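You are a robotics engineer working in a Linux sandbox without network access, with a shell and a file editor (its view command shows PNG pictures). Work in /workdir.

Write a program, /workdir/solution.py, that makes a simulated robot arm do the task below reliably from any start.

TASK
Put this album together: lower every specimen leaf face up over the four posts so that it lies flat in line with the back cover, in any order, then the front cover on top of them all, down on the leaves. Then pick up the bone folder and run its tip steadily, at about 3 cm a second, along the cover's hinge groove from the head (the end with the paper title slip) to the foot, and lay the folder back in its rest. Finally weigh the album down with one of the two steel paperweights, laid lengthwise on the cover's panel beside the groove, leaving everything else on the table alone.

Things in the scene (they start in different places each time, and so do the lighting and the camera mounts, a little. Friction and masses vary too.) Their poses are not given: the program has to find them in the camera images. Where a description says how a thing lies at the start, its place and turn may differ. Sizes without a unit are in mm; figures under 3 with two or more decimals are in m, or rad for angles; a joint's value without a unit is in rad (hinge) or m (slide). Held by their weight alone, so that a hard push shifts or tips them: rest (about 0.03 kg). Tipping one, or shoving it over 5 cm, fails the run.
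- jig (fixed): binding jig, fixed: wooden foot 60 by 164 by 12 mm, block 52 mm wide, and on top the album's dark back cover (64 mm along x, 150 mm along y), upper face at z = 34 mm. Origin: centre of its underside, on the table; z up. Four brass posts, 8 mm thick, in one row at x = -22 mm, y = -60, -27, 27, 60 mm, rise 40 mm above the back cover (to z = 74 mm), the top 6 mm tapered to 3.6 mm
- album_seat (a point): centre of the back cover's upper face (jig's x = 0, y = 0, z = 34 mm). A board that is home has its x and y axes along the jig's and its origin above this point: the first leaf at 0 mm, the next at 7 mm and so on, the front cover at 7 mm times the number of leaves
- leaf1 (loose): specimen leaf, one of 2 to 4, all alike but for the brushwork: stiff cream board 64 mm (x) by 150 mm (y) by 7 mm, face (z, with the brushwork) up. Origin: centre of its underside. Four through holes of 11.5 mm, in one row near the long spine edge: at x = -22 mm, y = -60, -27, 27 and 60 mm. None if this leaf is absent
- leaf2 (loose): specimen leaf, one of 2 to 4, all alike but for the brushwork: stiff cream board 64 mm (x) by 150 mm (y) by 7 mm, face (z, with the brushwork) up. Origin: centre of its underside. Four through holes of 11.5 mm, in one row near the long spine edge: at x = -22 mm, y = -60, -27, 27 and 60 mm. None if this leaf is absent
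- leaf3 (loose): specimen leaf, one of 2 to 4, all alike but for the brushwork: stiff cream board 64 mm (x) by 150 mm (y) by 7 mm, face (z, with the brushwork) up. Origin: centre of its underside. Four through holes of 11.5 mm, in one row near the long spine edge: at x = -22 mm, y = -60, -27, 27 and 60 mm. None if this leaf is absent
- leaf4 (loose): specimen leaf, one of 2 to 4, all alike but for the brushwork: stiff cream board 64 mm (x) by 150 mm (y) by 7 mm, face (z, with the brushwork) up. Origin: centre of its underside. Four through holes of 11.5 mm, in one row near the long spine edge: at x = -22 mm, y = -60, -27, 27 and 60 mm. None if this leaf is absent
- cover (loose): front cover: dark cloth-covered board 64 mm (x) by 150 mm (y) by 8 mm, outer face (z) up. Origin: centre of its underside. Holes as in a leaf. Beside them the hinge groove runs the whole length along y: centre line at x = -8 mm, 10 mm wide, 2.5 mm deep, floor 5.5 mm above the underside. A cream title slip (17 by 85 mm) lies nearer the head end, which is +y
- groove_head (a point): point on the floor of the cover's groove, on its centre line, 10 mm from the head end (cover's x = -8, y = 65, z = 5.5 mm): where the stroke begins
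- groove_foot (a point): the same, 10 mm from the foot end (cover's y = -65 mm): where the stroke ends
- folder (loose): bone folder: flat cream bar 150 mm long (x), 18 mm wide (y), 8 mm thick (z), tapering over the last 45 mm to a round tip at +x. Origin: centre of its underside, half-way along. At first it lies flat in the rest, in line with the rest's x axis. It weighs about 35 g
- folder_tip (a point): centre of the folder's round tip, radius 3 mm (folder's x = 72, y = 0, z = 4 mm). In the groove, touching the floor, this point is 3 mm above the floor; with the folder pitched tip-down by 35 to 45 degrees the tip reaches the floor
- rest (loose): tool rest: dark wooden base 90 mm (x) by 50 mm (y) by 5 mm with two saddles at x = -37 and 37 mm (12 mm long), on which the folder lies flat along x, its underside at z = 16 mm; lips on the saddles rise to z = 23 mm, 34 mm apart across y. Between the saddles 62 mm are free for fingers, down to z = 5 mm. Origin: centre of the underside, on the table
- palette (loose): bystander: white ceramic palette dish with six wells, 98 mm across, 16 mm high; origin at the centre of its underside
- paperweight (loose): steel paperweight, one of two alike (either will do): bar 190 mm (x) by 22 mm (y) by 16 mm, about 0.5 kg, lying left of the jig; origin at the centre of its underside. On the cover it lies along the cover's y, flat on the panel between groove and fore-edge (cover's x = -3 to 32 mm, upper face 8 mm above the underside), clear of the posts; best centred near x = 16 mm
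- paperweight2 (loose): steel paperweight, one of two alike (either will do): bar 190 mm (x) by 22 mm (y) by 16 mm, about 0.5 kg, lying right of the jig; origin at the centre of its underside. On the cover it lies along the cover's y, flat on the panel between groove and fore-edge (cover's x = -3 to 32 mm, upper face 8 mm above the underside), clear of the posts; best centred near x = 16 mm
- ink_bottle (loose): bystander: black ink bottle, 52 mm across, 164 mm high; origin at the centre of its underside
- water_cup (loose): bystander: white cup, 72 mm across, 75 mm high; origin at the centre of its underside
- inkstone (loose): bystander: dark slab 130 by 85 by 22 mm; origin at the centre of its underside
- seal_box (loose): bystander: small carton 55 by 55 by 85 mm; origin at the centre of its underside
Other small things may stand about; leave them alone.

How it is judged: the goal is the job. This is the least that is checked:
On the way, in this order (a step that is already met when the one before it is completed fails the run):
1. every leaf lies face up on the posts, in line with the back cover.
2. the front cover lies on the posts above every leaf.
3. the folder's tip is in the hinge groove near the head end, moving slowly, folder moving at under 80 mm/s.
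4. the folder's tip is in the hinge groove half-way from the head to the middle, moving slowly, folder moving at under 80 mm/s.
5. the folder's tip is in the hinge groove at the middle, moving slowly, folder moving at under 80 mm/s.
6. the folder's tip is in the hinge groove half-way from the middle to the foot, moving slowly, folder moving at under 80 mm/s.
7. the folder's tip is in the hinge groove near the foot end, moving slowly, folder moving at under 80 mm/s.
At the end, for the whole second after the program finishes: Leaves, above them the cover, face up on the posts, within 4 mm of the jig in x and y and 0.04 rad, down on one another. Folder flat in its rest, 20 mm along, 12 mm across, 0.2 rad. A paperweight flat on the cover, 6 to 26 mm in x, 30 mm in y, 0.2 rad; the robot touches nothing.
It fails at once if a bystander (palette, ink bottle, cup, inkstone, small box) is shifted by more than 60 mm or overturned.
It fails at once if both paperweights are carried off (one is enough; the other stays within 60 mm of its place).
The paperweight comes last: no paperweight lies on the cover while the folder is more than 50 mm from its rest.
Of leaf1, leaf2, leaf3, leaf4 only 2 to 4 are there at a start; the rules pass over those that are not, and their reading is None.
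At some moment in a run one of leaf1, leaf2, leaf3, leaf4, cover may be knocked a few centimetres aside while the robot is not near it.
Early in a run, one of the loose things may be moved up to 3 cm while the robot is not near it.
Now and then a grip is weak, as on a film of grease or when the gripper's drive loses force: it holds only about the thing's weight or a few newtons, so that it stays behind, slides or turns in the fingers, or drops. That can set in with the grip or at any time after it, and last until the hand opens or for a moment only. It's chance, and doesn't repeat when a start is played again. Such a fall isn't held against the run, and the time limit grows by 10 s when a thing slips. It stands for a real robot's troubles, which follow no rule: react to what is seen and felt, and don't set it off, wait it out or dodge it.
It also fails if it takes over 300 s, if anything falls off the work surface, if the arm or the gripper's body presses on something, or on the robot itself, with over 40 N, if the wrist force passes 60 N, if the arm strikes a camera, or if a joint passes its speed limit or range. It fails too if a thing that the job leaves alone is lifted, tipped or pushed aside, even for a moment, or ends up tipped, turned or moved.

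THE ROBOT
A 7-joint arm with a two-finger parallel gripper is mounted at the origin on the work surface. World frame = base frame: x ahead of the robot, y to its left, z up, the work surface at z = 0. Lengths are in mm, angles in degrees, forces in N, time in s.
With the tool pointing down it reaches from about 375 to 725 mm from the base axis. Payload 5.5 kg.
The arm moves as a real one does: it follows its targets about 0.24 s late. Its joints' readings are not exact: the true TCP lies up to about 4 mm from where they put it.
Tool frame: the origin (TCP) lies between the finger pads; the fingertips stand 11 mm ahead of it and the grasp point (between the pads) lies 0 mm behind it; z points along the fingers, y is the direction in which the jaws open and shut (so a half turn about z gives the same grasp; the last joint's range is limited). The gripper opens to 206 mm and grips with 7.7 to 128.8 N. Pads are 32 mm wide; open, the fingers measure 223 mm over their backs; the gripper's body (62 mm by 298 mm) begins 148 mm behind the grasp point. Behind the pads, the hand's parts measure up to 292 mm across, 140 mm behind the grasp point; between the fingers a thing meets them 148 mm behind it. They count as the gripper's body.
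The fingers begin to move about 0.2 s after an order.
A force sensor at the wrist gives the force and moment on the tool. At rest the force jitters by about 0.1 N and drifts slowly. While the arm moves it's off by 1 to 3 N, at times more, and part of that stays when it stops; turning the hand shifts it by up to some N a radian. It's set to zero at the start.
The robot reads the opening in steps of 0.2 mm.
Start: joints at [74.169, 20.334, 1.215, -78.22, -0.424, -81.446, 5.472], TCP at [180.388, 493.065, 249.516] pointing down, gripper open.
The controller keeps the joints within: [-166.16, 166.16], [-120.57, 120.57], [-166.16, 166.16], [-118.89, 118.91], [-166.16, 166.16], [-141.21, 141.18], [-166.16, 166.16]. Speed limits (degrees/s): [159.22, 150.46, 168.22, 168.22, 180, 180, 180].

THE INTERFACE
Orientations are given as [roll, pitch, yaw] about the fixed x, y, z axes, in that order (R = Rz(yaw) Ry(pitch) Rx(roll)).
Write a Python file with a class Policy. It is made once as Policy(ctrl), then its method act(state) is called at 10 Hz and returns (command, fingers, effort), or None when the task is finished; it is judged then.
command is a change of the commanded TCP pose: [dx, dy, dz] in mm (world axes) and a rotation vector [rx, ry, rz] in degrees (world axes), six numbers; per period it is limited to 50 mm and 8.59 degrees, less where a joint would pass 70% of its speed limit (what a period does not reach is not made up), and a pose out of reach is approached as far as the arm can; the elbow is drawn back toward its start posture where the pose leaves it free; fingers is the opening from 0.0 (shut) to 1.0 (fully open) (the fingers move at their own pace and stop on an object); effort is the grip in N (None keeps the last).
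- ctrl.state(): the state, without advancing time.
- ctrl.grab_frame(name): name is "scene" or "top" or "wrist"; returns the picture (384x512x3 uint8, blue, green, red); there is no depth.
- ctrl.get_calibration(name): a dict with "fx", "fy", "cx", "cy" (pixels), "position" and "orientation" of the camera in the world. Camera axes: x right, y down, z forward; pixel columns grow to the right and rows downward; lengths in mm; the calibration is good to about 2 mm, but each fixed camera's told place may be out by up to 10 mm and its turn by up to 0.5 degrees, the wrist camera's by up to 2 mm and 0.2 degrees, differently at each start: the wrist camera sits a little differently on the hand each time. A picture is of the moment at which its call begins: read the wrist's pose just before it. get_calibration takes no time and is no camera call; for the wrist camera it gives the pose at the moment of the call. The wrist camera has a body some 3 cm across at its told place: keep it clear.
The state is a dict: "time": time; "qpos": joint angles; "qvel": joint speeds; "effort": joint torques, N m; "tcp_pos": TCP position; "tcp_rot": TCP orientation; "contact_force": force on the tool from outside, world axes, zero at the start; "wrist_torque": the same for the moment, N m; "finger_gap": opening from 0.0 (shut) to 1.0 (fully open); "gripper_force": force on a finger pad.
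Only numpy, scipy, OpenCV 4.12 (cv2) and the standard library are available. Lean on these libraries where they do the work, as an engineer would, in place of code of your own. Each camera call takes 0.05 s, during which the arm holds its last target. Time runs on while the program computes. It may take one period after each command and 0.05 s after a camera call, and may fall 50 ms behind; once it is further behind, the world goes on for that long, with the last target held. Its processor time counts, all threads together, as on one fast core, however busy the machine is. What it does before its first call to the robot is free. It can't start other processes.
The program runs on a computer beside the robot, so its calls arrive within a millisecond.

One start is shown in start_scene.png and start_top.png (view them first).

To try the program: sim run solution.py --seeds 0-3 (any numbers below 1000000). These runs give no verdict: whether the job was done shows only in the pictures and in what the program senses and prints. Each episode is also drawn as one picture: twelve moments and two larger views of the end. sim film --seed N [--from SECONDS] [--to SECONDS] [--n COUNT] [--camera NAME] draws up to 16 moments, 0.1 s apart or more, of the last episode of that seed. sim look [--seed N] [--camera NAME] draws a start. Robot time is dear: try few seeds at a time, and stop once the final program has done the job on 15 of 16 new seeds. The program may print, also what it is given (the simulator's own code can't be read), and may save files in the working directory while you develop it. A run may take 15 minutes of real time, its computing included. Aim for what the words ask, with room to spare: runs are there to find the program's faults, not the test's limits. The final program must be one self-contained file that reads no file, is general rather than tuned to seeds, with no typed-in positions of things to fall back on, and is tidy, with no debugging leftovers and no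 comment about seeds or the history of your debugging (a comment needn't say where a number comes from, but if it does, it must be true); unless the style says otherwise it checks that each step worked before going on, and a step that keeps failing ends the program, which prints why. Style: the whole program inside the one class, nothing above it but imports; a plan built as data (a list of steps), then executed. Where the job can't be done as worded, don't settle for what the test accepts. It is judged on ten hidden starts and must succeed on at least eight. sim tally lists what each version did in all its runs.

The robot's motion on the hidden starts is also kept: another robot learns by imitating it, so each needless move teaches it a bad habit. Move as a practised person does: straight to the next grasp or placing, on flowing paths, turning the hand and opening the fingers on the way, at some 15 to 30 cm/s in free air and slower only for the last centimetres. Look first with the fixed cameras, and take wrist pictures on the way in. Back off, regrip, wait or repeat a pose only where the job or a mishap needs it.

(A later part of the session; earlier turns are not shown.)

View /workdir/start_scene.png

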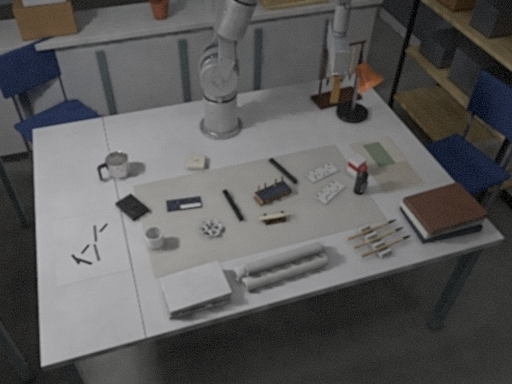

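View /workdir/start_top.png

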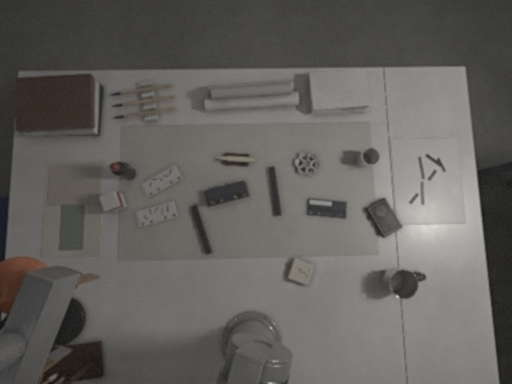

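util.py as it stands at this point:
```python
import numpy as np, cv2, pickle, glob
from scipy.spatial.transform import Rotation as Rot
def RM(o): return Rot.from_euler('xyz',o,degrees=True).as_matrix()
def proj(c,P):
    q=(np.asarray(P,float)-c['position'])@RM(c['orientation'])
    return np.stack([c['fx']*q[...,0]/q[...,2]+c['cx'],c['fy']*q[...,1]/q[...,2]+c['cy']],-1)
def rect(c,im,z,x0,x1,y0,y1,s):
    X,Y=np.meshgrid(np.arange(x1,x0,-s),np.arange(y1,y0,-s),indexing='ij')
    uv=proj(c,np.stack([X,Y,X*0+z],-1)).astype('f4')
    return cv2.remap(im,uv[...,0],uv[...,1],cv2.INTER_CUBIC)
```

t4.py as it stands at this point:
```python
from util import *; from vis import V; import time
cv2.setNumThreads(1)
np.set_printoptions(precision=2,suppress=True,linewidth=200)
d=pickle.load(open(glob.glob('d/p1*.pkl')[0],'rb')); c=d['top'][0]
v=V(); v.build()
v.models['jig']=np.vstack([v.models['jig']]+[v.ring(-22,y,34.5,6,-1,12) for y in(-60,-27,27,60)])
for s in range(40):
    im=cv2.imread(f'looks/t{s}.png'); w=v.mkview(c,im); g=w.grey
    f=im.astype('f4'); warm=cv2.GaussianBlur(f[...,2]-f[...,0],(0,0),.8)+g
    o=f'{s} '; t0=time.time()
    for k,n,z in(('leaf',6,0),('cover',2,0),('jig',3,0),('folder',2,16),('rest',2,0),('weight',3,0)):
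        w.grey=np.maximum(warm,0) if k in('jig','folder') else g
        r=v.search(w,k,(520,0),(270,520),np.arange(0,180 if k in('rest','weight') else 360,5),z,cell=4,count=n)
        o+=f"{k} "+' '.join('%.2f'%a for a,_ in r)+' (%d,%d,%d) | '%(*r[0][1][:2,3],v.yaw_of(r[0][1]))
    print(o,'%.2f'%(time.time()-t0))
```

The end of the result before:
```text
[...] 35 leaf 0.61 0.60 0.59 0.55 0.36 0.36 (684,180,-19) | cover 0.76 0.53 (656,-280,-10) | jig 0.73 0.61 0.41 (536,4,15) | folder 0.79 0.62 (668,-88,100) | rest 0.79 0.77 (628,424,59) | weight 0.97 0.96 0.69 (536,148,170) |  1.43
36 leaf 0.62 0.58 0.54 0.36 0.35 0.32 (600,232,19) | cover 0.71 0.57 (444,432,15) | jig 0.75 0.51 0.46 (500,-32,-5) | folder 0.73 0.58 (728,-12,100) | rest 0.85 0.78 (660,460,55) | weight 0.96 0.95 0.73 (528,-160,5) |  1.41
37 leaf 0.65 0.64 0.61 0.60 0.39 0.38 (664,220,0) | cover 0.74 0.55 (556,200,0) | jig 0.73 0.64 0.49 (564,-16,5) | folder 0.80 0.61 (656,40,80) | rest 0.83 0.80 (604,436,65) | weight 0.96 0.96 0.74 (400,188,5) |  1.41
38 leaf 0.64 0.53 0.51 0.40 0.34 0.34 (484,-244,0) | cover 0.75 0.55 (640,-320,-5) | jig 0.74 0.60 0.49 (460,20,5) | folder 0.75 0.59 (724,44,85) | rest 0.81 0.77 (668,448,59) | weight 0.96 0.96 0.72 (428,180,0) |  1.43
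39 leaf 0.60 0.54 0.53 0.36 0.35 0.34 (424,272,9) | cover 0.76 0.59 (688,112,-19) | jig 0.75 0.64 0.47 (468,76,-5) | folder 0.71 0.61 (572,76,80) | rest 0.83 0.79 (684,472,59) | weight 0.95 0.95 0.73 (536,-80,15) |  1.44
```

```bash
cd /workdir; cat > solution.py <<'E'
from types import SimpleNamespace

import cv2
import numpy as np
from scipy import fft
from scipy.spatial.transform import Rotation


class Policy:
    """Binds the album: threads the boards, creases the hinge, weighs it down.

    The top camera gives the layout and the wrist camera refines each pose on
    the way in, both by matching models of the things' edges. Motion is a sum
    of overlapping smooth strokes, so a correction blends into a running move.
    Steps are generators that yield once per control period.

    Units are mm, degrees, N and s. A "T" is a 4x4 pose; a hand target is
    [x, y, z, roll, pitch, yaw].
    """

    class Mishap(Exception):
        """A step did not work."""

    # The hand.
    OPENING = 206.0
    FINGERTIP = 11.0
    SPEED, ACCELERATION, TURN_RATE = 290.0, 1000.0, 70.0
    WRIST_RANGE = 160.0
    NEAREST, FARTHEST = 380.0, 760.0
    ACROSS, UP, ALL = [0, 1, 3, 4, 5], [2], [0, 1, 2, 3, 4, 5]

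    # The things.
    HOLES = (-60.0, -27.0, 27.0, 60.0)
    SEAT, POST_TOP, LEAF, SADDLE = 34.0, 74.0, 7.0, 16.0
    GROOVE_X, GROOVE_END, GROOVE_FLOOR = -8.0, 65.0, 5.5
    TIP, TIP_RADIUS = (72.0, 0.0, 4.0), 3.0
    BOTTLE_TOP, BOTTLE_RADIUS = 164.0, 26.0
    # size: length, width, height; along: yaw of the length in the thing's frame;
    # bite: fingertips above the underside; shift: how far off centre it may be held.
    KINDS = {
        "leaf": dict(size=(150, 64, 7), along=90, bite=1.8, shift=40, grip=15.0),
        "cover": dict(size=(150, 64, 8), along=90, bite=2.0, shift=40, grip=15.0),
        "folder": dict(size=(150, 18, 8), along=0, bite=2.0, shift=8, grip=40.0),
        "weight": dict(size=(190, 22, 16), along=0, bite=4.0, shift=16, grip=50.0),
    }

    CRUISE = 110.0
    STROKE_SPEED, STROKE_PITCH, STROKE_FORCE = 30.0, 40.0, 3.0
    TRIES = 5

    # How far a fit may move a pose: x, y, z, and about x, y, z.
    FLAT = (20, 20, 0.05, 0.01, 0.01, 10)
    LEVEL = (20, 20, 10, 0.01, 0.01, 10)
    FREE = (20, 20, 20, 20, 20, 10)

    def __init__(self, ctrl):
        self.ctrl = ctrl
        self.models = self.edge_models()
        self.state = ctrl.state()
        self.sent = self.target_of(self.tool())
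        self.home = self.sent.copy()
        self.command, self.goal, self.moves = self.sent.copy(), self.sent.copy(), []
        self.opening, self.effort = self.OPENING, None
        self.forces = []
        self.camera_fixes, self.table_heights = [], []
        self.top_fix = np.zeros(3)
        self.things, self.held = [], None
        self.jig = self.rest = self.bottle = None
        self.stacked, self.creased = 0, False
        self.program = self.execute()

    def act(self, state):
        self.state = state
        self.forces = self.forces[-3:] + [state["contact_force"][2]]
        if next(self.program, "finished") == "finished":
            return None
        return self.advance(), self.opening / self.OPENING, self.effort

    # ------------------------------------------------------------------ plan

    def make_plan(self):
        """The job as a list of (step, thing)."""
        leaves = sorted((t for t in self.things if t.kind == "leaf"), key=lambda t: t.T[1, 3])
        cover, folder = self.only("cover"), self.only("folder")
        weight = min((t for t in self.things if t.kind == "weight"), key=self.awkwardness)
        plan = [(self.measure_jig, leaves[0])]
        for board in leaves + [cover]:
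            plan += [(self.pick, board), (self.thread, board)]
        plan += [(self.pick, folder), (self.crease, folder), (self.lay_in_rest, folder)]
        plan += [(self.pick, weight), (self.weigh_down, weight)]
        return plan

    def execute(self):
        """Runs the plan; after a mishap, finds the thing again and redoes its steps."""
        try:
            self.survey()
            plan, index = self.make_plan(), 0
            while index < len(plan):
                step, thing = plan[index]
                try:
                    if not thing.done:
                        yield from step(thing)
                    index += 1
                except self.Mishap as why:
                    print(f"{self.state['time']:.1f} s: {step.__name__} {thing.kind}: {why}")
                    thing.failures += 1
                    if thing.failures >= self.TRIES or step == self.measure_jig:
                        raise self.Mishap(f"{step.__name__} keeps failing ({why})")
                    yield from self.recover(thing)
                    index = plan.index((self.pick, thing))
            print(f"{self.state['time']:.1f} s: album of {self.stacked} leaves finished")
        except self.Mishap as why:
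            print(f"{self.state['time']:.1f} s: giving up: {why}")
            self.halt()
        yield from self.until(lambda: not self.moves)

    def only(self, kind):
        return next(t for t in self.things if t.kind == kind)

    def awkwardness(self, weight):
        """Length of the trip to fetch a paperweight, plus a penalty for close neighbours."""
        here = weight.T[:3, 3]
        trip = np.linalg.norm(here - self.rest[:3, 3]) + np.linalg.norm(here - self.jig[:3, 3])
        edges = [self.apply(self.jig, self.models["jig"][:, :3]),
                 self.apply(self.rest, self.models["rest"][:, :3])]
        local = abs(self.apply(np.linalg.inv(weight.T), np.vstack(edges)))
        room = np.hypot(np.maximum(local[:, 0] - 16, 0), local[:, 1]).min()
        return trip + 30 * max(0.0, 50 - room)

    # ----------------------------------------------------------------- steps

    def measure_jig(self, first):
        """Passes over the jig on the way to the first leaf and measures it."""
        over = self.target_of(self.jig @ self.pose(z=self.CRUISE + 20, roll=180, yaw=90))
        onward = self.hover_over(first)
        through = np.dot(over[:2] - self.command[:2], onward[:2] - over[:2]) > 0
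        self.opening = 90.0
        self.go(over)
        yield from self.until(lambda: self.to_go() < 110)
        if through:
            self.go(onward, self.ACROSS)
        rough, fits = self.jig, []
        for attempt in range(2):
            for _ in range(12):
                yield
                if np.linalg.norm(self.state["tcp_pos"][:2] - over[:2]) > 55:
                    if fits:
                        break
                    continue
                view = self.look()
                self.calibrate(view)
                T = fits[-1] if fits else self.search_near(view, "jig", rough, 40, 12)
                T, quality = self.fit(view.warm, view, self.models["jig"], T, self.LEVEL)
                if quality > 0.6 and abs(T[2, 3]) < 8:
                    fits.append(T)
                if len(fits) == 3:
                    break
            if fits:
                break
            self.go(over)
        else:
            raise self.Mishap("the wrist camera does not see the jig")
        centre = np.mean([T[:3, 3] for T in fits], 0)
        self.jig = self.pose(*centre) @ self.turn_only(fits[-1])
        self.table_heights.append(centre)
        self.top_fix[:2] = centre[:2] - rough[:2, 3]
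        for T in [t.T for t in self.things] + [self.rest]:
            T[:3, 3] += self.top_fix

    def pick(self, thing):
        """Flies to a thing, refines its pose on the way down and grips it."""
        length, width, height = thing.size
        hover = self.hover_over(thing)
        trip = np.linalg.norm(hover[:2] - self.command[:2])
        self.opening, self.effort = width + 28.0, thing.grip
        self.go(hover, self.UP)
        yield from self.until(lambda: self.command[2] > self.POST_TOP + self.FINGERTIP + 6)
        self.go(hover, self.ACROSS)
        if self.bottle is not None and np.linalg.norm(self.bottle[:2] - hover[:2]) < 300:
            self.track_bottle()
        yield from self.until(lambda: self.to_go() < min(45.0, trip / 4 + 5))
        if thing.flat:
            self.go_z(thing.T[2, 3] + 85)
        yield from self.until(lambda: self.off_by() < 45 and self.turned_by() < 20)

        view = self.look()
        if not self.sight(thing, view):
            raise self.Mishap("it is not where it was")
        hold = self.choose_grasp(thing, view)
        grasp = self.grasp_target(thing, hold)
        self.go(grasp, self.ACROSS)
        self.go_z(grasp[2] + 45)
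        yield from self.until(lambda: self.off_by() < 12 and self.turned_by() < 6)

        view = self.look()
        self.calibrate(view)
        self.refine(thing, view)
        grasp = self.grasp_target(thing, hold)
        self.opening = width + 13.0
        self.go(grasp, self.ACROSS)
        self.go_z(grasp[2] + height + 8)
        yield from self.align(3.5)
        left = yield from self.lower(grasp[2], 40.0)
        if left > 2.5:
            raise self.Mishap("the fingers came down on something")

        self.opening = 0.0
        yield from self.until(lambda: self.state["gripper_force"] > 0.7 * thing.grip
                              and self.gap() < width + 4, 1.0)
        if abs(self.gap() - width) > 4:
            raise self.Mishap(f"the fingers closed to {self.gap():.0f} mm")
        view = self.look()
        T, quality = self.fit_thing(thing, view, thing.T, self.FLAT if thing.flat else self.FREE)
        if quality < 0.5:
            raise self.Mishap("it does not sit right in the fingers")
        if thing.kind == "leaf":
            thing.model = np.vstack([self.models["leaf"], self.brushwork(view, T)])
        thing.T, thing.in_hand = T, np.linalg.inv(view.tool) @ T
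        self.held = thing

    def thread(self, board):
        """Carries a board to the jig and lowers it over the posts."""
        seat = self.seat_of(board)
        rise = self.jig[2, 3] + self.POST_TOP - seat[2, 3]
        yield from self.carry(board, seat, rise + 22)
        self.go_z(self.hand_for(board, seat)[2] + rise + 7)
        yield from self.align(3.0)
        left = yield from self.lower(self.hand_for(board, seat)[2] + 0.6, 65.0)
        if left > 3.5:
            raise self.Mishap(f"it stuck {left:.0f} mm above its seat")
        yield from self.release(board)

    def crease(self, folder):
        """Draws the folder's tip along the groove, pressing lightly on its floor."""
        if self.creased:
            return
        cover = self.only("cover")
        head = self.folder_in_groove(self.GROOVE_END)
        rise = self.POST_TOP + 14 - self.apply(head, self.TIP)[2]
        yield from self.carry(folder, head, rise)
        yield from self.until(lambda: self.off_by() < 15 and self.turned_by() < 5)
        T, quality = self.fit_thing(cover, self.look(), cover.T, (3, 3, 0.3, 0.01, 0.01, 1))
        if quality > 0.5:
            cover.T = T
        start = self.hand_for(folder, self.folder_in_groove(self.GROOVE_END))
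        end = self.hand_for(folder, self.folder_in_groove(-self.GROOVE_END))
        self.go(start, self.ACROSS)
        self.go_z(start[2] + 4, 90.0)
        yield from self.until(lambda: self.state["tcp_pos"][2] < start[2] + 7)
        self.go_z(start[2] - 5, 7.0, steady=True)
        yield from self.until(lambda: self.state["tcp_pos"][2] < start[2] + 4)
        yield
        free = np.mean(self.forces[-2:])
        yield from self.until(lambda: self.forces[-1] - free > 1.5 or not self.moves)
        if self.forces[-1] - free <= 1.5:
            raise self.Mishap("the tip did not meet the groove's floor")
        self.halt(0.3)
        floor = self.goal[2]

        self.go(end, self.ACROSS, self.STROKE_SPEED, steady=True)
        while self.moves or self.off_by() > 3:
            excess = np.mean(self.forces[-2:]) - free - self.STROKE_FORCE
            self.nudge(np.clip(0.03 * excess, -0.1, 0.4))
            if abs(self.goal[2] - floor) > 4:
                raise self.Mishap("the tip lost the groove's floor")
            yield from self.tick()
        self.check_hold(folder)
        tip = self.apply(np.linalg.inv(cover.T) @ self.tool() @ folder.in_hand, self.TIP)
        if np.hypot(tip[0] - self.GROOVE_X, tip[1] + self.GROOVE_END) > 8:
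            raise self.Mishap("the tip did not reach the foot")
        self.creased = True

    def lay_in_rest(self, folder):
        """Lays the folder back on the saddles."""
        seat = self.seat_of(folder)
        yield from self.carry(folder, seat, 35.0)
        self.go_z(self.hand_for(folder, seat)[2] + 16)
        yield from self.align(3.5)
        left = yield from self.lower(self.hand_for(folder, seat)[2] + 0.6, 35.0)
        if left > 4:
            raise self.Mishap("it came down on something")
        yield from self.release(folder)

    def weigh_down(self, weight):
        """Lays the paperweight on the cover's panel."""
        seat = self.seat_of(weight)
        yield from self.carry(weight, seat, self.POST_TOP + 18 - seat[2, 3])
        yield from self.align(4.0)
        self.go_z(self.hand_for(weight, seat)[2] + 4, 90.0)
        yield from self.until(lambda: self.command[2] < self.goal[2] + 3)
        left = yield from self.lower(self.hand_for(weight, seat)[2] + 0.3, 9.0)
        if left > 4:
            raise self.Mishap("it came down on something")
        yield from self.release(weight)

    # -------------------------------------------------------- parts of steps

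    def carry(self, thing, seat, above):
        """Lifts the held thing and takes it to a point above its seat."""
        over = self.hand_for(thing, seat) + [0, 0, above, 0, 0, 0]
        lowest = self.apply(self.pose(*self.command) @ thing.in_hand, self.corners(thing))[:, 2].min()
        clear = self.command[2] + self.POST_TOP - lowest
        near_posts = np.linalg.norm(self.command[:2] - self.jig[:2, 3]) < 230
        self.go_z(max(over[2], clear + 16))
        yield from self.until(lambda: self.command[2] > clear + (2 if near_posts else -30))
        self.go(over, self.ACROSS)
        yield from self.until(lambda: self.to_go() < 50 and self.turned_by() < 25)
        self.check_hold(thing)
        over = self.hand_for(thing, seat) + [0, 0, above, 0, 0, 0]
        self.go(over, self.ACROSS)
        yield from self.until(lambda: self.to_go() < 20 and self.turned_by() < 15)
        self.go(over, self.UP)

    def check_hold(self, thing):
        """Measures whether the thing has moved between the pads, and allows for it."""
        view = self.look(hide_held=False)
        expected = view.tool @ thing.in_hand
        sigma = (0.3, 8, 4, 8, 0.1, 0.2) if thing.along else (8, 0.3, 2, 0.1, 3, 0.2)
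        T, quality = self.fit_thing(thing, view, expected, sigma)
        if quality < 0.4:
            raise self.Mishap("it has turned in the fingers")
        moved = self.apply(T, self.corners(thing)) - self.apply(expected, self.corners(thing))
        if abs(moved[:, :2]).max() > 1.5 or abs(moved[:, 2]).max() > (3 if thing.along else 6):
            thing.in_hand = np.linalg.inv(view.tool) @ T

    def release(self, thing):
        """Lets go, rises, and checks on the way up that the thing lies as it should."""
        self.held = None
        thing.T = self.tool() @ thing.in_hand
        self.opening = thing.size[1] + 11.0
        yield from self.until(lambda: self.gap() > thing.size[1] + 1.5, 1.0)
        start = self.state["tcp_pos"][2]
        self.go_z(max(self.CRUISE, start + 55))
        yield from self.until(lambda: self.state["tcp_pos"][2] > start + 22)
        T, quality = self.fit_thing(thing, self.look(), thing.T, (5, 5, 5, 3, 1, 3))
        if quality < 0.5 or not self.accept(thing, T):
            raise self.Mishap("it does not lie as it should")

    def accept(self, thing, T):
        """Books the thing as done if this pose is its place."""
        seat = self.seat_of(thing)
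        off = np.linalg.inv(seat) @ T
        across = (3.0, 3.0) if thing.along else (12.0, 7.0)
        height = 3.5 if thing.along else 7.0
        if ((abs(off[:2, 3]) > across).any() or abs(off[2, 3]) > height
                or self.tilt_of(off) > 4 or abs(off[1, 0]) > (0.035 if thing.along else 0.12)):
            return False
        thing.T = self.pose(*T[:2, 3], (T[2, 3] + seat[2, 3]) / 2, yaw=self.yaw_of(T))
        thing.done = thing.kind != "folder" or self.creased
        self.stacked += thing.kind == "leaf"
        return True

    def seat_of(self, thing):
        """Where a thing belongs."""
        if thing.kind == "folder":
            return self.rest @ self.pose(z=self.SADDLE)
        if thing.kind == "weight":
            cover = self.only("cover")
            seats = [cover.T @ self.pose(16, 0, cover.size[2], yaw=yaw) for yaw in (90, -90)]
            return max(seats, key=lambda T: T[:2, 0] @ thing.T[:2, 0])
        return self.jig @ self.pose(z=self.SEAT + self.LEAF * self.stacked)

    def folder_in_groove(self, y):
        """The folder's pose with its tip on the groove's floor, its tail leaning off the posts."""
        at = self.pose(self.GROOVE_X, y, self.GROOVE_FLOOR + self.TIP_RADIUS,
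                       pitch=self.STROKE_PITCH, yaw=94)
        return self.only("cover").T @ at @ self.pose(*-np.array(self.TIP))

    def hand_for(self, thing, T):
        """The hand target that brings the held thing to a pose."""
        return self.target_of(T @ np.linalg.inv(thing.in_hand))

    # -------------------------------------------------------------- grasping

    def hold_pose(self, thing, flip, shift=0.0, lean=0.0):
        """The hand's pose in the thing's frame."""
        bite = -6.0 if thing.kind == "folder" and self.in_rest(thing) else thing.bite
        z = bite + self.FINGERTIP * np.cos(np.radians(lean)) + 16 * abs(np.sin(np.radians(lean)))
        return (self.pose(yaw=thing.along) @ self.pose(shift, 0, z, pitch=lean)
                @ self.pose(roll=180, yaw=flip))

    def in_rest(self, folder):
        off = np.linalg.inv(self.seat_of(folder)) @ folder.T
        return folder.flat and (abs(off[:3, 3]) < (20, 12, 8)).all()

    def choose_flip(self, thing):
        """Which of the two equal grasps needs less turning and keeps the wrist in range."""
        def cost(flip):
            hold = self.hold_pose(thing, flip)
            ends = [self.target_of(T @ hold) for T in (thing.T, self.seat_of(thing))]
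            twist = max(abs(e[5] - np.degrees(np.arctan2(e[1], e[0]))) for e in ends)
            return (abs(ends[0][5] - self.goal[5]) + abs(ends[1][5] - ends[0][5])
                    + 1000 * (twist > self.WRIST_RANGE))
        return min((0, 180), key=cost)

    def hover_over(self, thing):
        hover = self.target_of(thing.T @ self.hold_pose(thing, self.choose_flip(thing)))
        hover[2] = max(self.CRUISE, hover[2] + 70)
        return hover

    def choose_grasp(self, thing, view):
        """The most central, upright grasp with room for the fingers and the hand's body."""
        length, width, _ = thing.size
        along, out = np.meshgrid(np.arange(-64.0, 65), np.arange(width / 2 + 4, width / 2 + 20))
        clutter = 0.0
        for side in (1, -1):
            points = np.dstack([along, side * out, np.full_like(along, 4.0)])
            uv = self.project(view, self.apply(thing.T @ self.pose(yaw=thing.along), points))
            slope = np.hypot(*np.gradient(np.log(self.sample(view.grey, uv) + 10)))
            clutter += ((slope > 0.07) & (self.sample(view.free, uv, cv2.INTER_NEAREST) > 0)).sum(0)
        flip = self.choose_flip(thing)

        def cost(option):
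            shift, lean = option
            price = abs(shift) + 4 * abs(lean)
            if thing.kind != "folder":
                price += 0.5 * clutter[abs(along[0] - shift) < 21].sum()
            if self.bottle is not None:
                hand = thing.T @ self.hold_pose(thing, flip, shift, lean)
                x, y, z = self.apply(np.linalg.inv(hand), self.bottle + self.top_fix)
                room = np.hypot(max(abs(x) - 31, 0), max(abs(y) - 149, 0)) - self.BOTTLE_RADIUS
                price += 20 * max(0.0, 14 - room) * (z < -125)
            return price

        options = [(s, l) for s in range(-thing.shift, thing.shift + 1, 8) for l in (0, 7, -7, 14, -14)]
        return self.hold_pose(thing, flip, *min(options, key=cost))

    def grasp_target(self, thing, hold):
        """The hand target for a grasp, with the fingertips kept off the table."""
        hand = thing.T @ hold
        half = thing.size[1] / 2 + 14
        tips = self.apply(hand, [(x, y, self.FINGERTIP) for x in (-16, 16) for y in (-half, half)])
        hand[2, 3] += max(0.0, self.table_at(hand) + 0.8 - tips[:, 2].min()) * (not thing.flat)
        if np.linalg.norm(hand[:2, 3]) > self.FARTHEST:
            raise self.Mishap("it is out of reach")
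        return self.target_of(hand)

    def table_at(self, T):
        """The table's height near a pose, as the arm's own readings have it."""
        known = np.array(self.table_heights)
        nearness = 1 / (((known[:, :2] - T[:2, 3]) ** 2).sum(1) + 50 ** 2)
        return np.average(known[:, 2], weights=nearness)

    # -------------------------------------------------------------- recovery

    def recover(self, thing):
        """Frees the hand and finds out where the thing now lies."""
        self.halt()
        if self.held is not None:
            yield from self.put_back(thing)
        self.opening = max(self.gap(), thing.size[1] + 11.0)
        yield from self.until(lambda: self.gap() > self.opening - 3, 1.0)
        for height in (150.0, 270.0):
            spot = self.goal.copy()
            spot[:5] = *thing.T[:2, 3], height, 180, 0
            self.go(spot, self.UP)
            yield from self.until(lambda: self.command[2] > 120)
            self.opening = 130.0
            self.go(spot, self.ACROSS)
            yield from self.align(4.0, self.ALL)
            if self.hunt(thing, self.look(), height):
                if thing.kind != "folder" or self.creased:
                    self.accept(thing, thing.T)
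                return
        self.go(self.home)
        yield from self.align(6.0, self.ALL)
        for _, T in self.survey_for(self.look("top"), thing.kind, 6):
            T[:3, 3] += self.top_fix
            if not self.belongs_to_another(thing, T):
                thing.T, thing.flat = T, True
                return
        raise self.Mishap(f"the {thing.kind} cannot be found")

    def put_back(self, thing):
        """Sets a badly held thing down where it was picked up."""
        spot = self.hand_for(thing, thing.T)
        try:
            self.go_z(self.POST_TOP + 85, 150.0)
            yield from self.until(lambda: not self.moves)
            self.go(spot, self.ACROSS)
            yield from self.align(4.0)
            yield from self.lower(spot[2] + 2, 40.0, 14.0)
        except self.Mishap:
            self.halt()
        self.held = None

    def hunt(self, thing, view, reach):
        """Searches a wrist picture for a thing that may lie anyhow."""
        tilts = [(a * np.cos(b), a * np.sin(b)) for a in (16, 32) for b in np.arange(8) * np.pi / 4]
        stages = ([(z, 0, 0) for z in (0, 20, 45, 70)], [(z, *t) for z in (15, 50) for t in tilts])
        best, score = None, 0.6
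        for planes in stages:
            for z, roll, pitch in planes:
                plane = self.pose(*view.tool[:2, 3], z, roll, pitch)
                for _, T in self.search(view, thing.kind, plane, (reach, reach), range(0, 360, 6), 3.0, 3):
                    T, quality = self.fit(self.channel(view, thing.kind), view, self.models[thing.kind],
                                          T, self.freedom(thing), (12, 8, 5, 3, 2.5))
                    if quality > score and T[2, 3] > -10 and not self.belongs_to_another(thing, T):
                        best, score = T, quality
            if score > 0.8:
                break
        if best is not None:
            self.settle_pose(thing, best)
        return best is not None

    def freedom(self, thing):
        """A narrow bar's roll cannot be seen."""
        return self.FREE if thing.along else (20, 20, 20, 0.01, 20, 10)

    def settle_pose(self, thing, T):
        thing.flat = self.tilt_of(T) < 3
        thing.T = self.pose(*T[:3, 3], yaw=self.yaw_of(T)) if thing.flat else T

    def belongs_to_another(self, thing, T):
        return any(t is not thing and t.kind == thing.kind and abs(t.T[2, 3] - T[2, 3]) < 4.5
                   and np.linalg.norm(t.T[:2, 3] - T[:2, 3]) < 25 for t in self.things)

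    # ---------------------------------------------------------------- motion

    def go(self, target, axes=ALL, speed=SPEED, steady=False):
        """Adds a stroke that takes the goal to the target along the given axes."""
        delta = np.zeros(6)
        delta[axes] = (target - self.goal)[axes]
        distance, angle = np.linalg.norm(delta[:3]), np.linalg.norm(delta[3:])
        if distance + angle < 1e-3:
            return
        if steady:
            shares = np.convolve(np.ones(max(1, round(10 * distance / speed))), [1, 1])
        else:
            seconds = max(np.pi / 2 * max(distance / speed, angle / self.TURN_RATE),
                          np.pi * np.sqrt(distance / 2 / self.ACCELERATION), 0.25)
            shares = np.diff(-np.cos(np.linspace(0, np.pi, int(np.ceil(10 * seconds)) + 1)))
        self.moves.append(list(np.outer(shares / shares.sum(), delta)))
        self.goal += delta

    def go_z(self, z, speed=SPEED, steady=False):
        self.go(np.full(6, z), self.UP, speed, steady)

    def nudge(self, dz):
        self.command[2] += dz
        self.goal[2] += dz

    def halt(self, press=None):
        """Drops all running strokes; with `press`, aims that far below where the hand is."""
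        self.moves, self.goal = [], self.command.copy()
        if press is not None:
            self.nudge(self.state["tcp_pos"][2] - press - self.command[2])

    def advance(self):
        """This period's share of all running strokes, as a command."""
        for move in self.moves:
            self.command += move.pop(0)
        self.moves = [move for move in self.moves if move]
        target = self.command.copy()
        target[:2] *= max(1.0, self.NEAREST / np.linalg.norm(target[:2]))
        change = target - self.sent
        change /= max(1.0, np.linalg.norm(change[:3]) / 45, np.linalg.norm(change[3:]) / 8)
        turn = self.pose(*self.sent + change)[:3, :3] @ self.pose(*self.sent)[:3, :3].T
        self.sent += change
        return np.r_[change[:3], Rotation.from_matrix(turn).as_rotvec(degrees=True)]

    def tick(self):
        """Lets one period pass, watching the grip."""
        yield
        thing = self.held
        if thing is not None and self.gap() < thing.size[1] - 5:
            self.held = None
            thing.T = self.tool() @ thing.in_hand
            raise self.Mishap("it slipped out of the fingers")

    def until(self, condition, seconds=8.0):
        for _ in range(round(10 * seconds)):
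            if condition():
                return
            yield from self.tick()

    def align(self, tolerance, axes=ACROSS):
        """Waits for the hand to reach its goal, making up for what the controller cut short."""
        def there():
            return abs(self.target_of(self.tool()) - self.goal)[axes].max() < tolerance

        for _ in range(3):
            yield from self.until(lambda: there() or not self.moves)
            yield from self.until(there, 0.9)
            if there():
                return
            goal = self.goal.copy()
            self.sent = self.target_of(self.tool())
            self.command, self.goal = self.sent.copy(), self.sent.copy()
            self.go(goal)
        raise self.Mishap("the arm does not reach its target")

    def lower(self, z, speed, limit=6.0):
        """Lowers the hand until it is at z or meets something; returns the height left."""
        free = np.median(self.forces)
        self.go_z(z, speed)
        waited = 0
        while waited < 6 and (self.moves or self.state["tcp_pos"][2] > z + 1.5):
            waited += not self.moves
            yield from self.tick()
            if self.forces[-1] - free > limit:
                self.halt(-0.3)
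                break
        return self.state["tcp_pos"][2] - z

    def tool(self):
        return self.pose(*self.state["tcp_pos"], *self.state["tcp_rot"])

    def gap(self):
        return self.state["finger_gap"] * self.OPENING

    def to_go(self):
        return np.linalg.norm((self.goal - self.command)[:2])

    def off_by(self):
        return np.linalg.norm(self.goal[:2] - self.state["tcp_pos"][:2])

    def turned_by(self):
        return np.linalg.norm((self.goal - self.target_of(self.tool()))[3:])

    # -------------------------------------------------------- finding things

    def survey(self):
        """Finds everything in the top camera's picture."""
        view = self.look("top")
        taken = []

        def claim(kind, count, least):
            found = []
            for _, T in self.survey_for(view, kind, count + 4):
                if len(found) < count and all(np.linalg.norm(T[:2, 3] - p) > 45 for p in taken):
                    found.append(T)
                    taken.append(T[:2, 3])
            if len(found) < least:
                raise self.Mishap(f"the top camera shows no {kind}")
            return found

        found = {kind: claim(kind, count, least) for kind, count, least in
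                 (("cover", 1, 1), ("weight", 2, 1), ("folder", 1, 1), ("jig", 1, 1), ("leaf", 4, 2))}
        self.jig = found.pop("jig")[0]
        self.rest = found["folder"][0] @ self.pose(z=-self.SADDLE)
        for kind, poses in found.items():
            for T in poses:
                self.things.append(SimpleNamespace(
                    name=len(self.things), kind=kind, T=T, flat=True, done=False, failures=0,
                    in_hand=None, model=self.models[kind], **self.KINDS[kind]))
        self.bottle = self.find_bottle(view)

    def survey_for(self, view, kind, count):
        """Likely poses of a kind of thing anywhere in the arm's range, best first."""
        plane = self.pose(520, 0, self.SADDLE if kind == "folder" else 0)
        yaws = range(0, 180 if kind == "weight" else 360, 5)
        found = []
        for score, T in self.search(view, kind, plane, (270, 540), yaws, 4.0, count):
            T, _ = self.fit(self.channel(view, kind), view, self.models[kind], T, self.FLAT, (2, 1.5))
            if self.has_holes(view, T) if kind == "leaf" else score > 0.5:
                found.append((score, T))
        return found

    def has_holes(self, view, T):
        """Whether the row of a leaf's holes shows as four dark dots."""
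        y = np.arange(-70.0, 71, 2)
        row = self.apply(T, np.c_[np.full_like(y, -22), y, np.full_like(y, self.LEAF)])
        seen = self.sample(view.grey, self.project(view, row)[None])[0]
        dots = -sum(np.exp(-0.5 * ((y - hole) / 4.5) ** 2) for hole in self.HOLES)
        seen = seen - np.polyval(np.polyfit(y, seen, 1), y)
        return seen.std() > 2 and np.corrcoef(seen, dots)[0, 1] > 0.6

    def find_bottle(self, view):
        """The top of the ink bottle, the one thing the hand's body can meet: red above black."""
        blue, green, red = cv2.split(cv2.GaussianBlur(view.picture, (0, 0), 1))
        _, _, stats, centres = cv2.connectedComponentsWithStats(
            (red - np.maximum(blue, green) > 0.2 * red + 4).astype(np.uint8))
        best, darkest = None, 0.55 * np.median(view.grey)
        for area, centre in zip(stats[1:, cv2.CC_STAT_AREA], centres[1:]):
            ray = view.T[:3, :3] @ np.r_[(centre - view.centre) / view.focal, 1]
            top = view.T[:3, 3] + ray * (self.BOTTLE_TOP - 8 - view.T[2, 3]) / ray[2]
            body = [(top[0] + x, top[1] + y, z) for z in (30, 60) for x in (-10, 10) for y in (-10, 10)]
            shade = np.percentile(self.sample(view.grey, self.project(view, np.array([body]))), 80)
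            if 15 < area < 250 and 300 < np.linalg.norm(top[:2]) < 950 and top[0] > 250 and shade < darkest:
                best, darkest = np.r_[top[:2], self.BOTTLE_TOP], shade
        return best

    def track_bottle(self):
        bottle = self.find_bottle(self.look("top"))
        if bottle is not None and np.linalg.norm(bottle - self.bottle) < 50:
            self.bottle = bottle

    def sight(self, thing, view):
        """Finds a thing near where it was last seen."""
        guesses = [thing.T]
        if thing.flat:
            guesses.insert(0, self.search_near(view, thing.kind, thing.T, 66, 40))
        for guess in guesses:
            T, quality = self.fit_thing(thing, view, guess, self.FLAT if thing.flat else self.freedom(thing))
            if quality > 0.55 and not self.belongs_to_another(thing, T):
                if thing.kind == "folder" and not thing.failures:
                    self.rest = T @ self.pose(z=-self.SADDLE)
                thing.T = T
                return True
        return False

    def refine(self, thing, view):
        """Measures a thing from close above, a board's height included."""
        if not thing.flat:
            sigma = self.freedom(thing)
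        elif thing.along:
            sigma = self.LEVEL
        else:
            sigma = self.FLAT
            for level in (0.0, self.SADDLE)[:1 + (thing.kind == "folder")]:
                if abs(thing.T[2, 3] - level) < 6:
                    thing.T[2, 3] = self.table_at(thing.T) + level
        T, quality = self.fit_thing(thing, view, thing.T, sigma)
        if quality < 0.55:
            raise self.Mishap("it does not look right from close by")
        thing.T = T
        if thing.along and thing.flat and not thing.failures:
            self.table_heights.append(T[:3, 3].copy())
        if thing.kind == "folder" and not thing.failures:
            self.rest = T @ self.pose(z=-self.SADDLE)

    def brushwork(self, view, T):
        """Edges of a leaf's brush strokes, which show against any background."""
        x, y = np.meshgrid(np.arange(-10, 28, 0.5), np.arange(-70, 70, 0.5))
        uv = self.project(view, self.apply(T, np.dstack([x, y, np.full_like(x, self.LEAF)])))
        face = self.sample(view.grey, uv)
        face *= 160 / np.median(face)
        edges = cv2.Canny(face.clip(0, 255).astype(np.uint8), 80, 110, L2gradient=True) > 0
        edges &= cv2.erode(self.sample(view.free, uv, cv2.INTER_NEAREST), np.ones((7, 7))) > 0
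        gy, gx = (g[edges] for g in np.gradient(face))
        size = np.hypot(gx, gy) + 1e-6
        rows = np.c_[x[edges], y[edges], gx / size, gy / size][::5]
        if len(rows) < 10:
            raise self.Mishap("it lies face down")
        model = np.zeros((len(rows), 8))
        model[:, [0, 1, 3, 4]], model[:, 2], model[:, 6] = rows, self.LEAF, 1
        return model

    def calibrate(self, view):
        """Notes how far the wrist camera is from its told place, going by the orange fingers."""
        if view.gap < 80 or abs(view.gap - self.opening) > 0.5:
            return
        edges = []
        for side in (1, -1):
            inner, outer = side * (view.gap / 2 + 2.5), side * (view.gap / 2 + 7.7)
            a, b, c, d = (-11, inner, 15), (30, inner, 15), (30, outer + side * 2.7, 15), (-11, outer, 15)
            edges += [self.line(a, b, -side, step=2), self.line(c, d, -side, step=2),
                      self.line(d, a, -side, step=0.7)[2:-2]]
        whole = SimpleNamespace(**{**vars(view), "free": np.ones_like(view.free)})
        T, quality = self.fit(view.warm - view.grey, whole, np.vstack(edges),
                              view.tool @ self.pose(pitch=90), (3, 3, 3, 0.01, 0.01, 0.01), (4, 2.5))
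        if quality > 0.85:
            self.camera_fixes.append(view.fix - self.apply(np.linalg.inv(view.tool), T[:3, 3]))

    # ---------------------------------------------------------------- vision

    def look(self, camera="wrist", hide_held=True):
        """A picture with its geometry; `free` marks the pixels that the hand does not hide."""
        state = self.ctrl.state()
        told = self.ctrl.get_calibration(camera)
        picture = self.ctrl.grab_frame(camera).astype(np.float32)
        soft = cv2.GaussianBlur(picture, (0, 0), 0.8)
        grey = cv2.cvtColor(soft, cv2.COLOR_BGR2GRAY)
        view = SimpleNamespace(
            T=self.pose(*told["position"], *told["orientation"]),
            focal=np.array([told["fx"], told["fy"]]), centre=np.array([told["cx"], told["cy"]]),
            picture=picture, grey=grey, warm=grey + soft[..., 2] - soft[..., 0],
            free=np.pad(np.ones(np.subtract(grey.shape, 6), np.uint8), 3),
            tool=self.pose(*state["tcp_pos"], *state["tcp_rot"]),
            gap=state["finger_gap"] * self.OPENING,
            fix=np.median(self.camera_fixes, 0) if self.camera_fixes else np.zeros(3))
        if camera == "wrist":
            view.T[:3, 3] += view.tool[:3, :3] @ view.fix
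            half = view.gap / 2
            parts = [[(x, y, -148) for x in (-31, 25) for y in (-149, 149)]]
            for side in (1, -1):
                parts.append([(x, side * (half + y), z) for x in (-17, 17)
                              for y, z in ((-1, 12), (9, 12), (-1, -140), (20, -140))])
                parts.append([(x, side * (half + y), -140) for x in (-17, 29) for y in (2, 150)])
            if self.held is not None and hide_held:
                parts.append(self.apply(self.held.in_hand, self.corners(self.held)))
            for part in parts:
                uv = np.round(self.project(view, self.apply(view.tool, part))).astype(np.int32)
                cv2.fillConvexPoly(view.free, cv2.convexHull(uv), 0)
        return view

    def edge_models(self):
        """Per kind, rows of: point, outward normal, sign of the brightness step, wall below."""
        folder = [self.line((-75, 9, 8), (-75, -9, 8), -1, step=2),
                  self.line((75, -1, 4), (75, 1, 4), -1, step=0.5)]
        steps = ((-75, 30, 9, 8), (30, 51, 6.3, 7.5), (51, 63, 4.2, 7), (63, 72, 2.7, 5))
        for x0, x1, half, z in steps:
            folder += [self.line((x0, -half, z), (x1, -half, z), -1),
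                       self.line((x1, half, z), (x0, half, z), -1)]
        return {
            "leaf": np.vstack([self.box(-32, 32, -75, 75, 7, -1)]
                              + [self.ring(-22, y, 7, 5.75, 1) for y in self.HOLES]),
            "cover": np.vstack([self.box(-32, 32, -75, 75, 8, 1, 8),
                                self.box(11, 28, -15.5, 69.5, 8.3, -1)]),
            "jig": np.vstack([self.box(-32, 32, -75, 75, self.SEAT, 1, 4)]
                             + [self.ring(-22, y, self.SEAT + 0.5, 6, -1) for y in self.HOLES]),
            "folder": np.vstack(folder),
            "rest": self.box(-45, 45, -25, 25, 5, 1, 5),
            "weight": self.box(-95, 95, -11, 11, 15, 1, 14),
        }

    @staticmethod
    def line(a, b, sign, wall=0.0, step=4.0):
        a, b = np.array(a, float), np.array(b, float)
        length = np.linalg.norm(b - a)
        count = max(1, round(length / step))
        dx, dy, _ = (b - a) / length
        return np.c_[a + np.outer((np.arange(count) + 0.5) / count, b - a),
                     np.tile([dy, -dx, 0.0, sign, wall], (count, 1))]

    def box(self, x0, x1, y0, y1, z, sign, wall=0.0):
        corners = [(x0, y0, z), (x1, y0, z), (x1, y1, z), (x0, y1, z)]
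        return np.vstack([self.line(corners[i - 1], corners[i], sign, wall) for i in range(4)])

    @staticmethod
    def ring(x, y, z, radius, sign):
        return np.array([(x + radius * np.cos(a), y + radius * np.sin(a), z, np.cos(a), np.sin(a), 0, sign, 0)
                         for a in np.arange(16) * np.pi / 8])

    @staticmethod
    def channel(view, kind):
        """Brass, wood and bone stand out better with their warm colour added."""
        return view.warm if kind in ("jig", "folder") else view.grey

    def search(self, view, kind, plane, half, yaws, cell, count):
        """Correlates a model's edge directions with the picture's over a patch of a plane."""
        model = self.models[kind]
        rim = int(np.linalg.norm(model[:, :2], axis=1).max() / cell) + 2
        sizes = [fft.next_fast_len(2 * (int(h / cell) + rim)) for h in half]
        xs, ys = (cell * (np.arange(n) - n // 2) for n in sizes)
        x, y = np.meshgrid(xs, ys)
        uv = self.project(view, self.apply(plane, np.dstack([x, y, np.full_like(x, np.median(model[:, 2]))])))
        flat = np.log(np.maximum(self.sample(self.channel(view, kind), uv), 0) + 10)
        slope = np.dstack([cv2.Sobel(flat, cv2.CV_32F, 1, 0), cv2.Sobel(flat, cv2.CV_32F, 0, 1)]) / 8
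        free = cv2.erode(self.sample(view.free, uv, cv2.INTER_NEAREST), np.ones((3, 3)))
        slope *= (free / np.sqrt((slope ** 2).sum(2) + 0.02 ** 2))[..., None]
        spectrum = fft.fft2(cv2.GaussianBlur(slope, (0, 0), 0.7).view(np.complex64)[..., 0])
        points, normals = model[:, 0] + 1j * model[:, 1], (model[:, 3] + 1j * model[:, 4]) * model[:, 6]
        best, best_yaw = np.zeros(x.shape, np.float32), np.zeros(x.shape)
        for yaw in yaws:
            turn = np.exp(1j * np.radians(yaw))
            at = np.round(points * turn / cell)
            template = np.zeros_like(spectrum)
            np.add.at(template, (at.imag.astype(int), at.real.astype(int)), normals * turn / len(model))
            score = fft.ifft2(spectrum * fft.fft2(template).conj()).real
            best_yaw[score > best] = yaw
            best = np.maximum(best, score)
        best[(abs(x) > half[0]) | (abs(y) > half[1])] = 0
        found = []
        for _ in range(count):
            _, score, _, (i, j) = cv2.minMaxLoc(best)
            found.append((score, plane @ self.pose(xs[i], ys[j], yaw=best_yaw[j, i])))
            best[np.hypot(x - xs[i], y - ys[j]) < 50] = 0
        return found

    def search_near(self, view, kind, T, reach, turn):
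        return self.search(view, kind, T, (reach, reach), range(-turn, turn + 1, 4), 2.0, 1)[0][1]

    def fit_thing(self, thing, view, T, sigma):
        return self.fit(self.channel(view, thing.kind), view, thing.model, T, sigma)

    def fit(self, image, view, model, T, sigma, reaches=(7, 4, 2.5)):
        """Draws a model onto the nearest edges; returns the pose and the share that matches."""
        prior = 1 / np.square(np.r_[sigma[:3], np.radians(sigma[3:])])
        outward, rows, total = model[:, 3:6], np.arange(len(model)), np.zeros(6)
        for reach in reaches:
            # Where the camera sees a dark thing's wall, its outline is the wall's foot.
            points = model[:, :3].copy()
            eye = self.apply(np.linalg.inv(T), view.T[:3, 3])
            points[:, 2] -= model[:, 7] * (((eye - points) * outward).sum(1) > 0)
            uv = self.project(view, self.apply(T, points))
            slide = np.stack([self.project(view, self.apply(T, points + e)) - uv for e in np.eye(3)], 2)
            tangent = np.einsum("nij,nj->ni", slide, np.cross([0, 0, 1], outward))
            normal = tangent[:, ::-1] * [1, -1] / (np.linalg.norm(tangent, axis=1)[:, None] + 1e-9)
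            normal *= np.sign(np.einsum("ni,nij,nj->n", normal, slide, outward))[:, None]
            jacobian = np.einsum("ni,nij->nj", normal, slide)
            jacobian = np.c_[jacobian, np.cross(points, jacobian)]

            offsets = np.arange(-reach - 1, reach + 1.1, 0.5)
            probes = uv[:, None] + offsets[:, None] * normal[:, None]
            seen = self.sample(view.free, probes, cv2.INTER_NEAREST).all(1)
            profile = self.sample(image, probes, cv2.INTER_CUBIC)
            rise = (profile[:, 2:] - profile[:, :-2]) * model[:, 6:7]
            before, here, after, offsets = rise[:, :-2], rise[:, 1:-1], rise[:, 2:], offsets[2:-2]
            peaks = here * (here >= before) * (here > after)
            k = np.argmax(peaks * np.exp(-0.85 * (offsets / reach) ** 2), 1)
            a, b, c = before[rows, k], peaks[rows, k], after[rows, k]
            offset = offsets[k] + 0.25 * np.clip((a - c) / np.minimum(a - 2 * b + c, -1e-6), -1, 1)
            found = seen & (b > 2)

            step = np.zeros(6)
            for scale in reach / np.array([1, 2, 4, 6]):
                weight = found * np.minimum(b / 8, 1) / (1 + ((offset - jacobian @ step) / scale) ** 2) ** 2
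                step = np.linalg.solve(jacobian.T @ (jacobian * weight[:, None]) + np.diag(prior),
                                       jacobian.T @ (weight * offset) - prior * total)
            total += step
            T = T @ self.pose(*step[:3], *np.degrees(step[3:]))
        matched = found & (abs(offset - jacobian @ step) < 1.0)
        return T, matched.sum() / max(seen.sum(), 0.55 * len(model))

    @staticmethod
    def project(view, points):
        local = (points - view.T[:3, 3]) @ view.T[:3, :3]
        return local[..., :2] / np.maximum(local[..., 2:], 1.0) * view.focal + view.centre

    @staticmethod
    def sample(image, uv, how=cv2.INTER_LINEAR):
        return cv2.remap(image, uv.astype(np.float32), None, how)

    # -------------------------------------------------------------- geometry

    @staticmethod
    def pose(x=0.0, y=0.0, z=0.0, roll=0.0, pitch=0.0, yaw=0.0):
        T = np.eye(4)
        T[:3, :3] = Rotation.from_euler("xyz", [roll, pitch, yaw], degrees=True).as_matrix()
        T[:3, 3] = x, y, z
        return T

    @staticmethod
    def apply(T, points):
        return np.asarray(points, float) @ T[:3, :3].T + T[:3, 3]

    @staticmethod
    def yaw_of(T):
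        return np.degrees(np.arctan2(T[1, 0], T[0, 0]))

    @staticmethod
    def tilt_of(T):
        return np.degrees(np.arccos(min(T[2, 2], 1.0)))

    def turn_only(self, T):
        return self.pose(yaw=self.yaw_of(T))

    @staticmethod
    def target_of(T):
        """A hand pose as a target, its yaw taken within half a turn of the arm's heading."""
        roll, pitch, yaw = Rotation.from_matrix(T[:3, :3]).as_euler("xyz", degrees=True)
        heading = np.degrees(np.arctan2(T[1, 3], T[0, 3]))
        return np.r_[T[:3, 3], roll % 360, pitch, heading + (yaw - heading + 180) % 360 - 180]

    def corners(self, thing):
        length, width, height = thing.size
        box = [(x * length / 2, y * width / 2, z) for x in (-1, 1) for y in (-1, 1) for z in (0, height)]
        return self.apply(self.pose(yaw=thing.along), box)
E
cat > t5.py <<'E'
from util import *; from solution import Policy; import time,sys
cv2.setNumThreads(1)
np.set_printoptions(precision=0,suppress=True,linewidth=200)
d=pickle.load(open(glob.glob('d/p1*.pkl')[0],'rb'))
class C:
    def __init__(s,im): s.im=im
    def state(s): return d['st']
    def get_calibration(s,n): return d['top'][0]
    def grab_frame(s,n): return s.im
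ims=[]
a,b=int(sys.argv[1]),int(sys.argv[2])
for s in range(a,b):
    im=cv2.imread(f'looks/t{s}.png'); p=Policy(C(im)); t0=time.time()
    log=[]
    oc=np.corrcoef
    def cc(a,b):
        r=oc(a,b); log.append('%.2f/%d'%(r[0,1],a.std())); return r
    np.corrcoef=cc
    try: p.survey()
    except Exception as e: print(s,'FAIL',e); continue
    finally: np.corrcoef=oc
    print(s,'%.2f'%(time.time()-t0),sum(t.kind=='leaf' for t in p.things),log,p.bottle,[round(p.yaw_of(T)) for T in(p.jig,p.only('cover').T,p.rest)])
    v=p.look('top'); o=cv2.resize((im*1.3).clip(0,255).astype('uint8'),None,fx=1.5,fy=1.5)
    for k,T in [(t.kind,t.T) for t in p.things]+[('jig',p.jig)]:
        for q in p.project(v,p.apply(T,p.models[k][:,:3])): cv2.circle(o,tuple((q*1.5+.75).astype(int)),0,dict(leaf=(0,0,255),cover=(0,255,0),jig=(255,255,0),folder=(255,0,255),weight=(0,255,255))[k])
    if p.bottle is not None: cv2.circle(o,tuple((p.project(v,p.bottle)*1.5).astype(int)),10,(255,0,0))
    o=o[160:440,130:630].copy(); cv2.putText(o,str(s),(0,20),0,.7,(0,0,0)); ims.append(o)
for k in range(0,len(ims),20):
    x=ims[k:k+20]; x+= [x[0]*0]*(20-len(x))
    cv2.imwrite(f'm{k//20}.png',np.vstack([np.hstack(x[i:i+4]) for i in range(0,20,4)]))
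E
python3 t5.py 0 40
```

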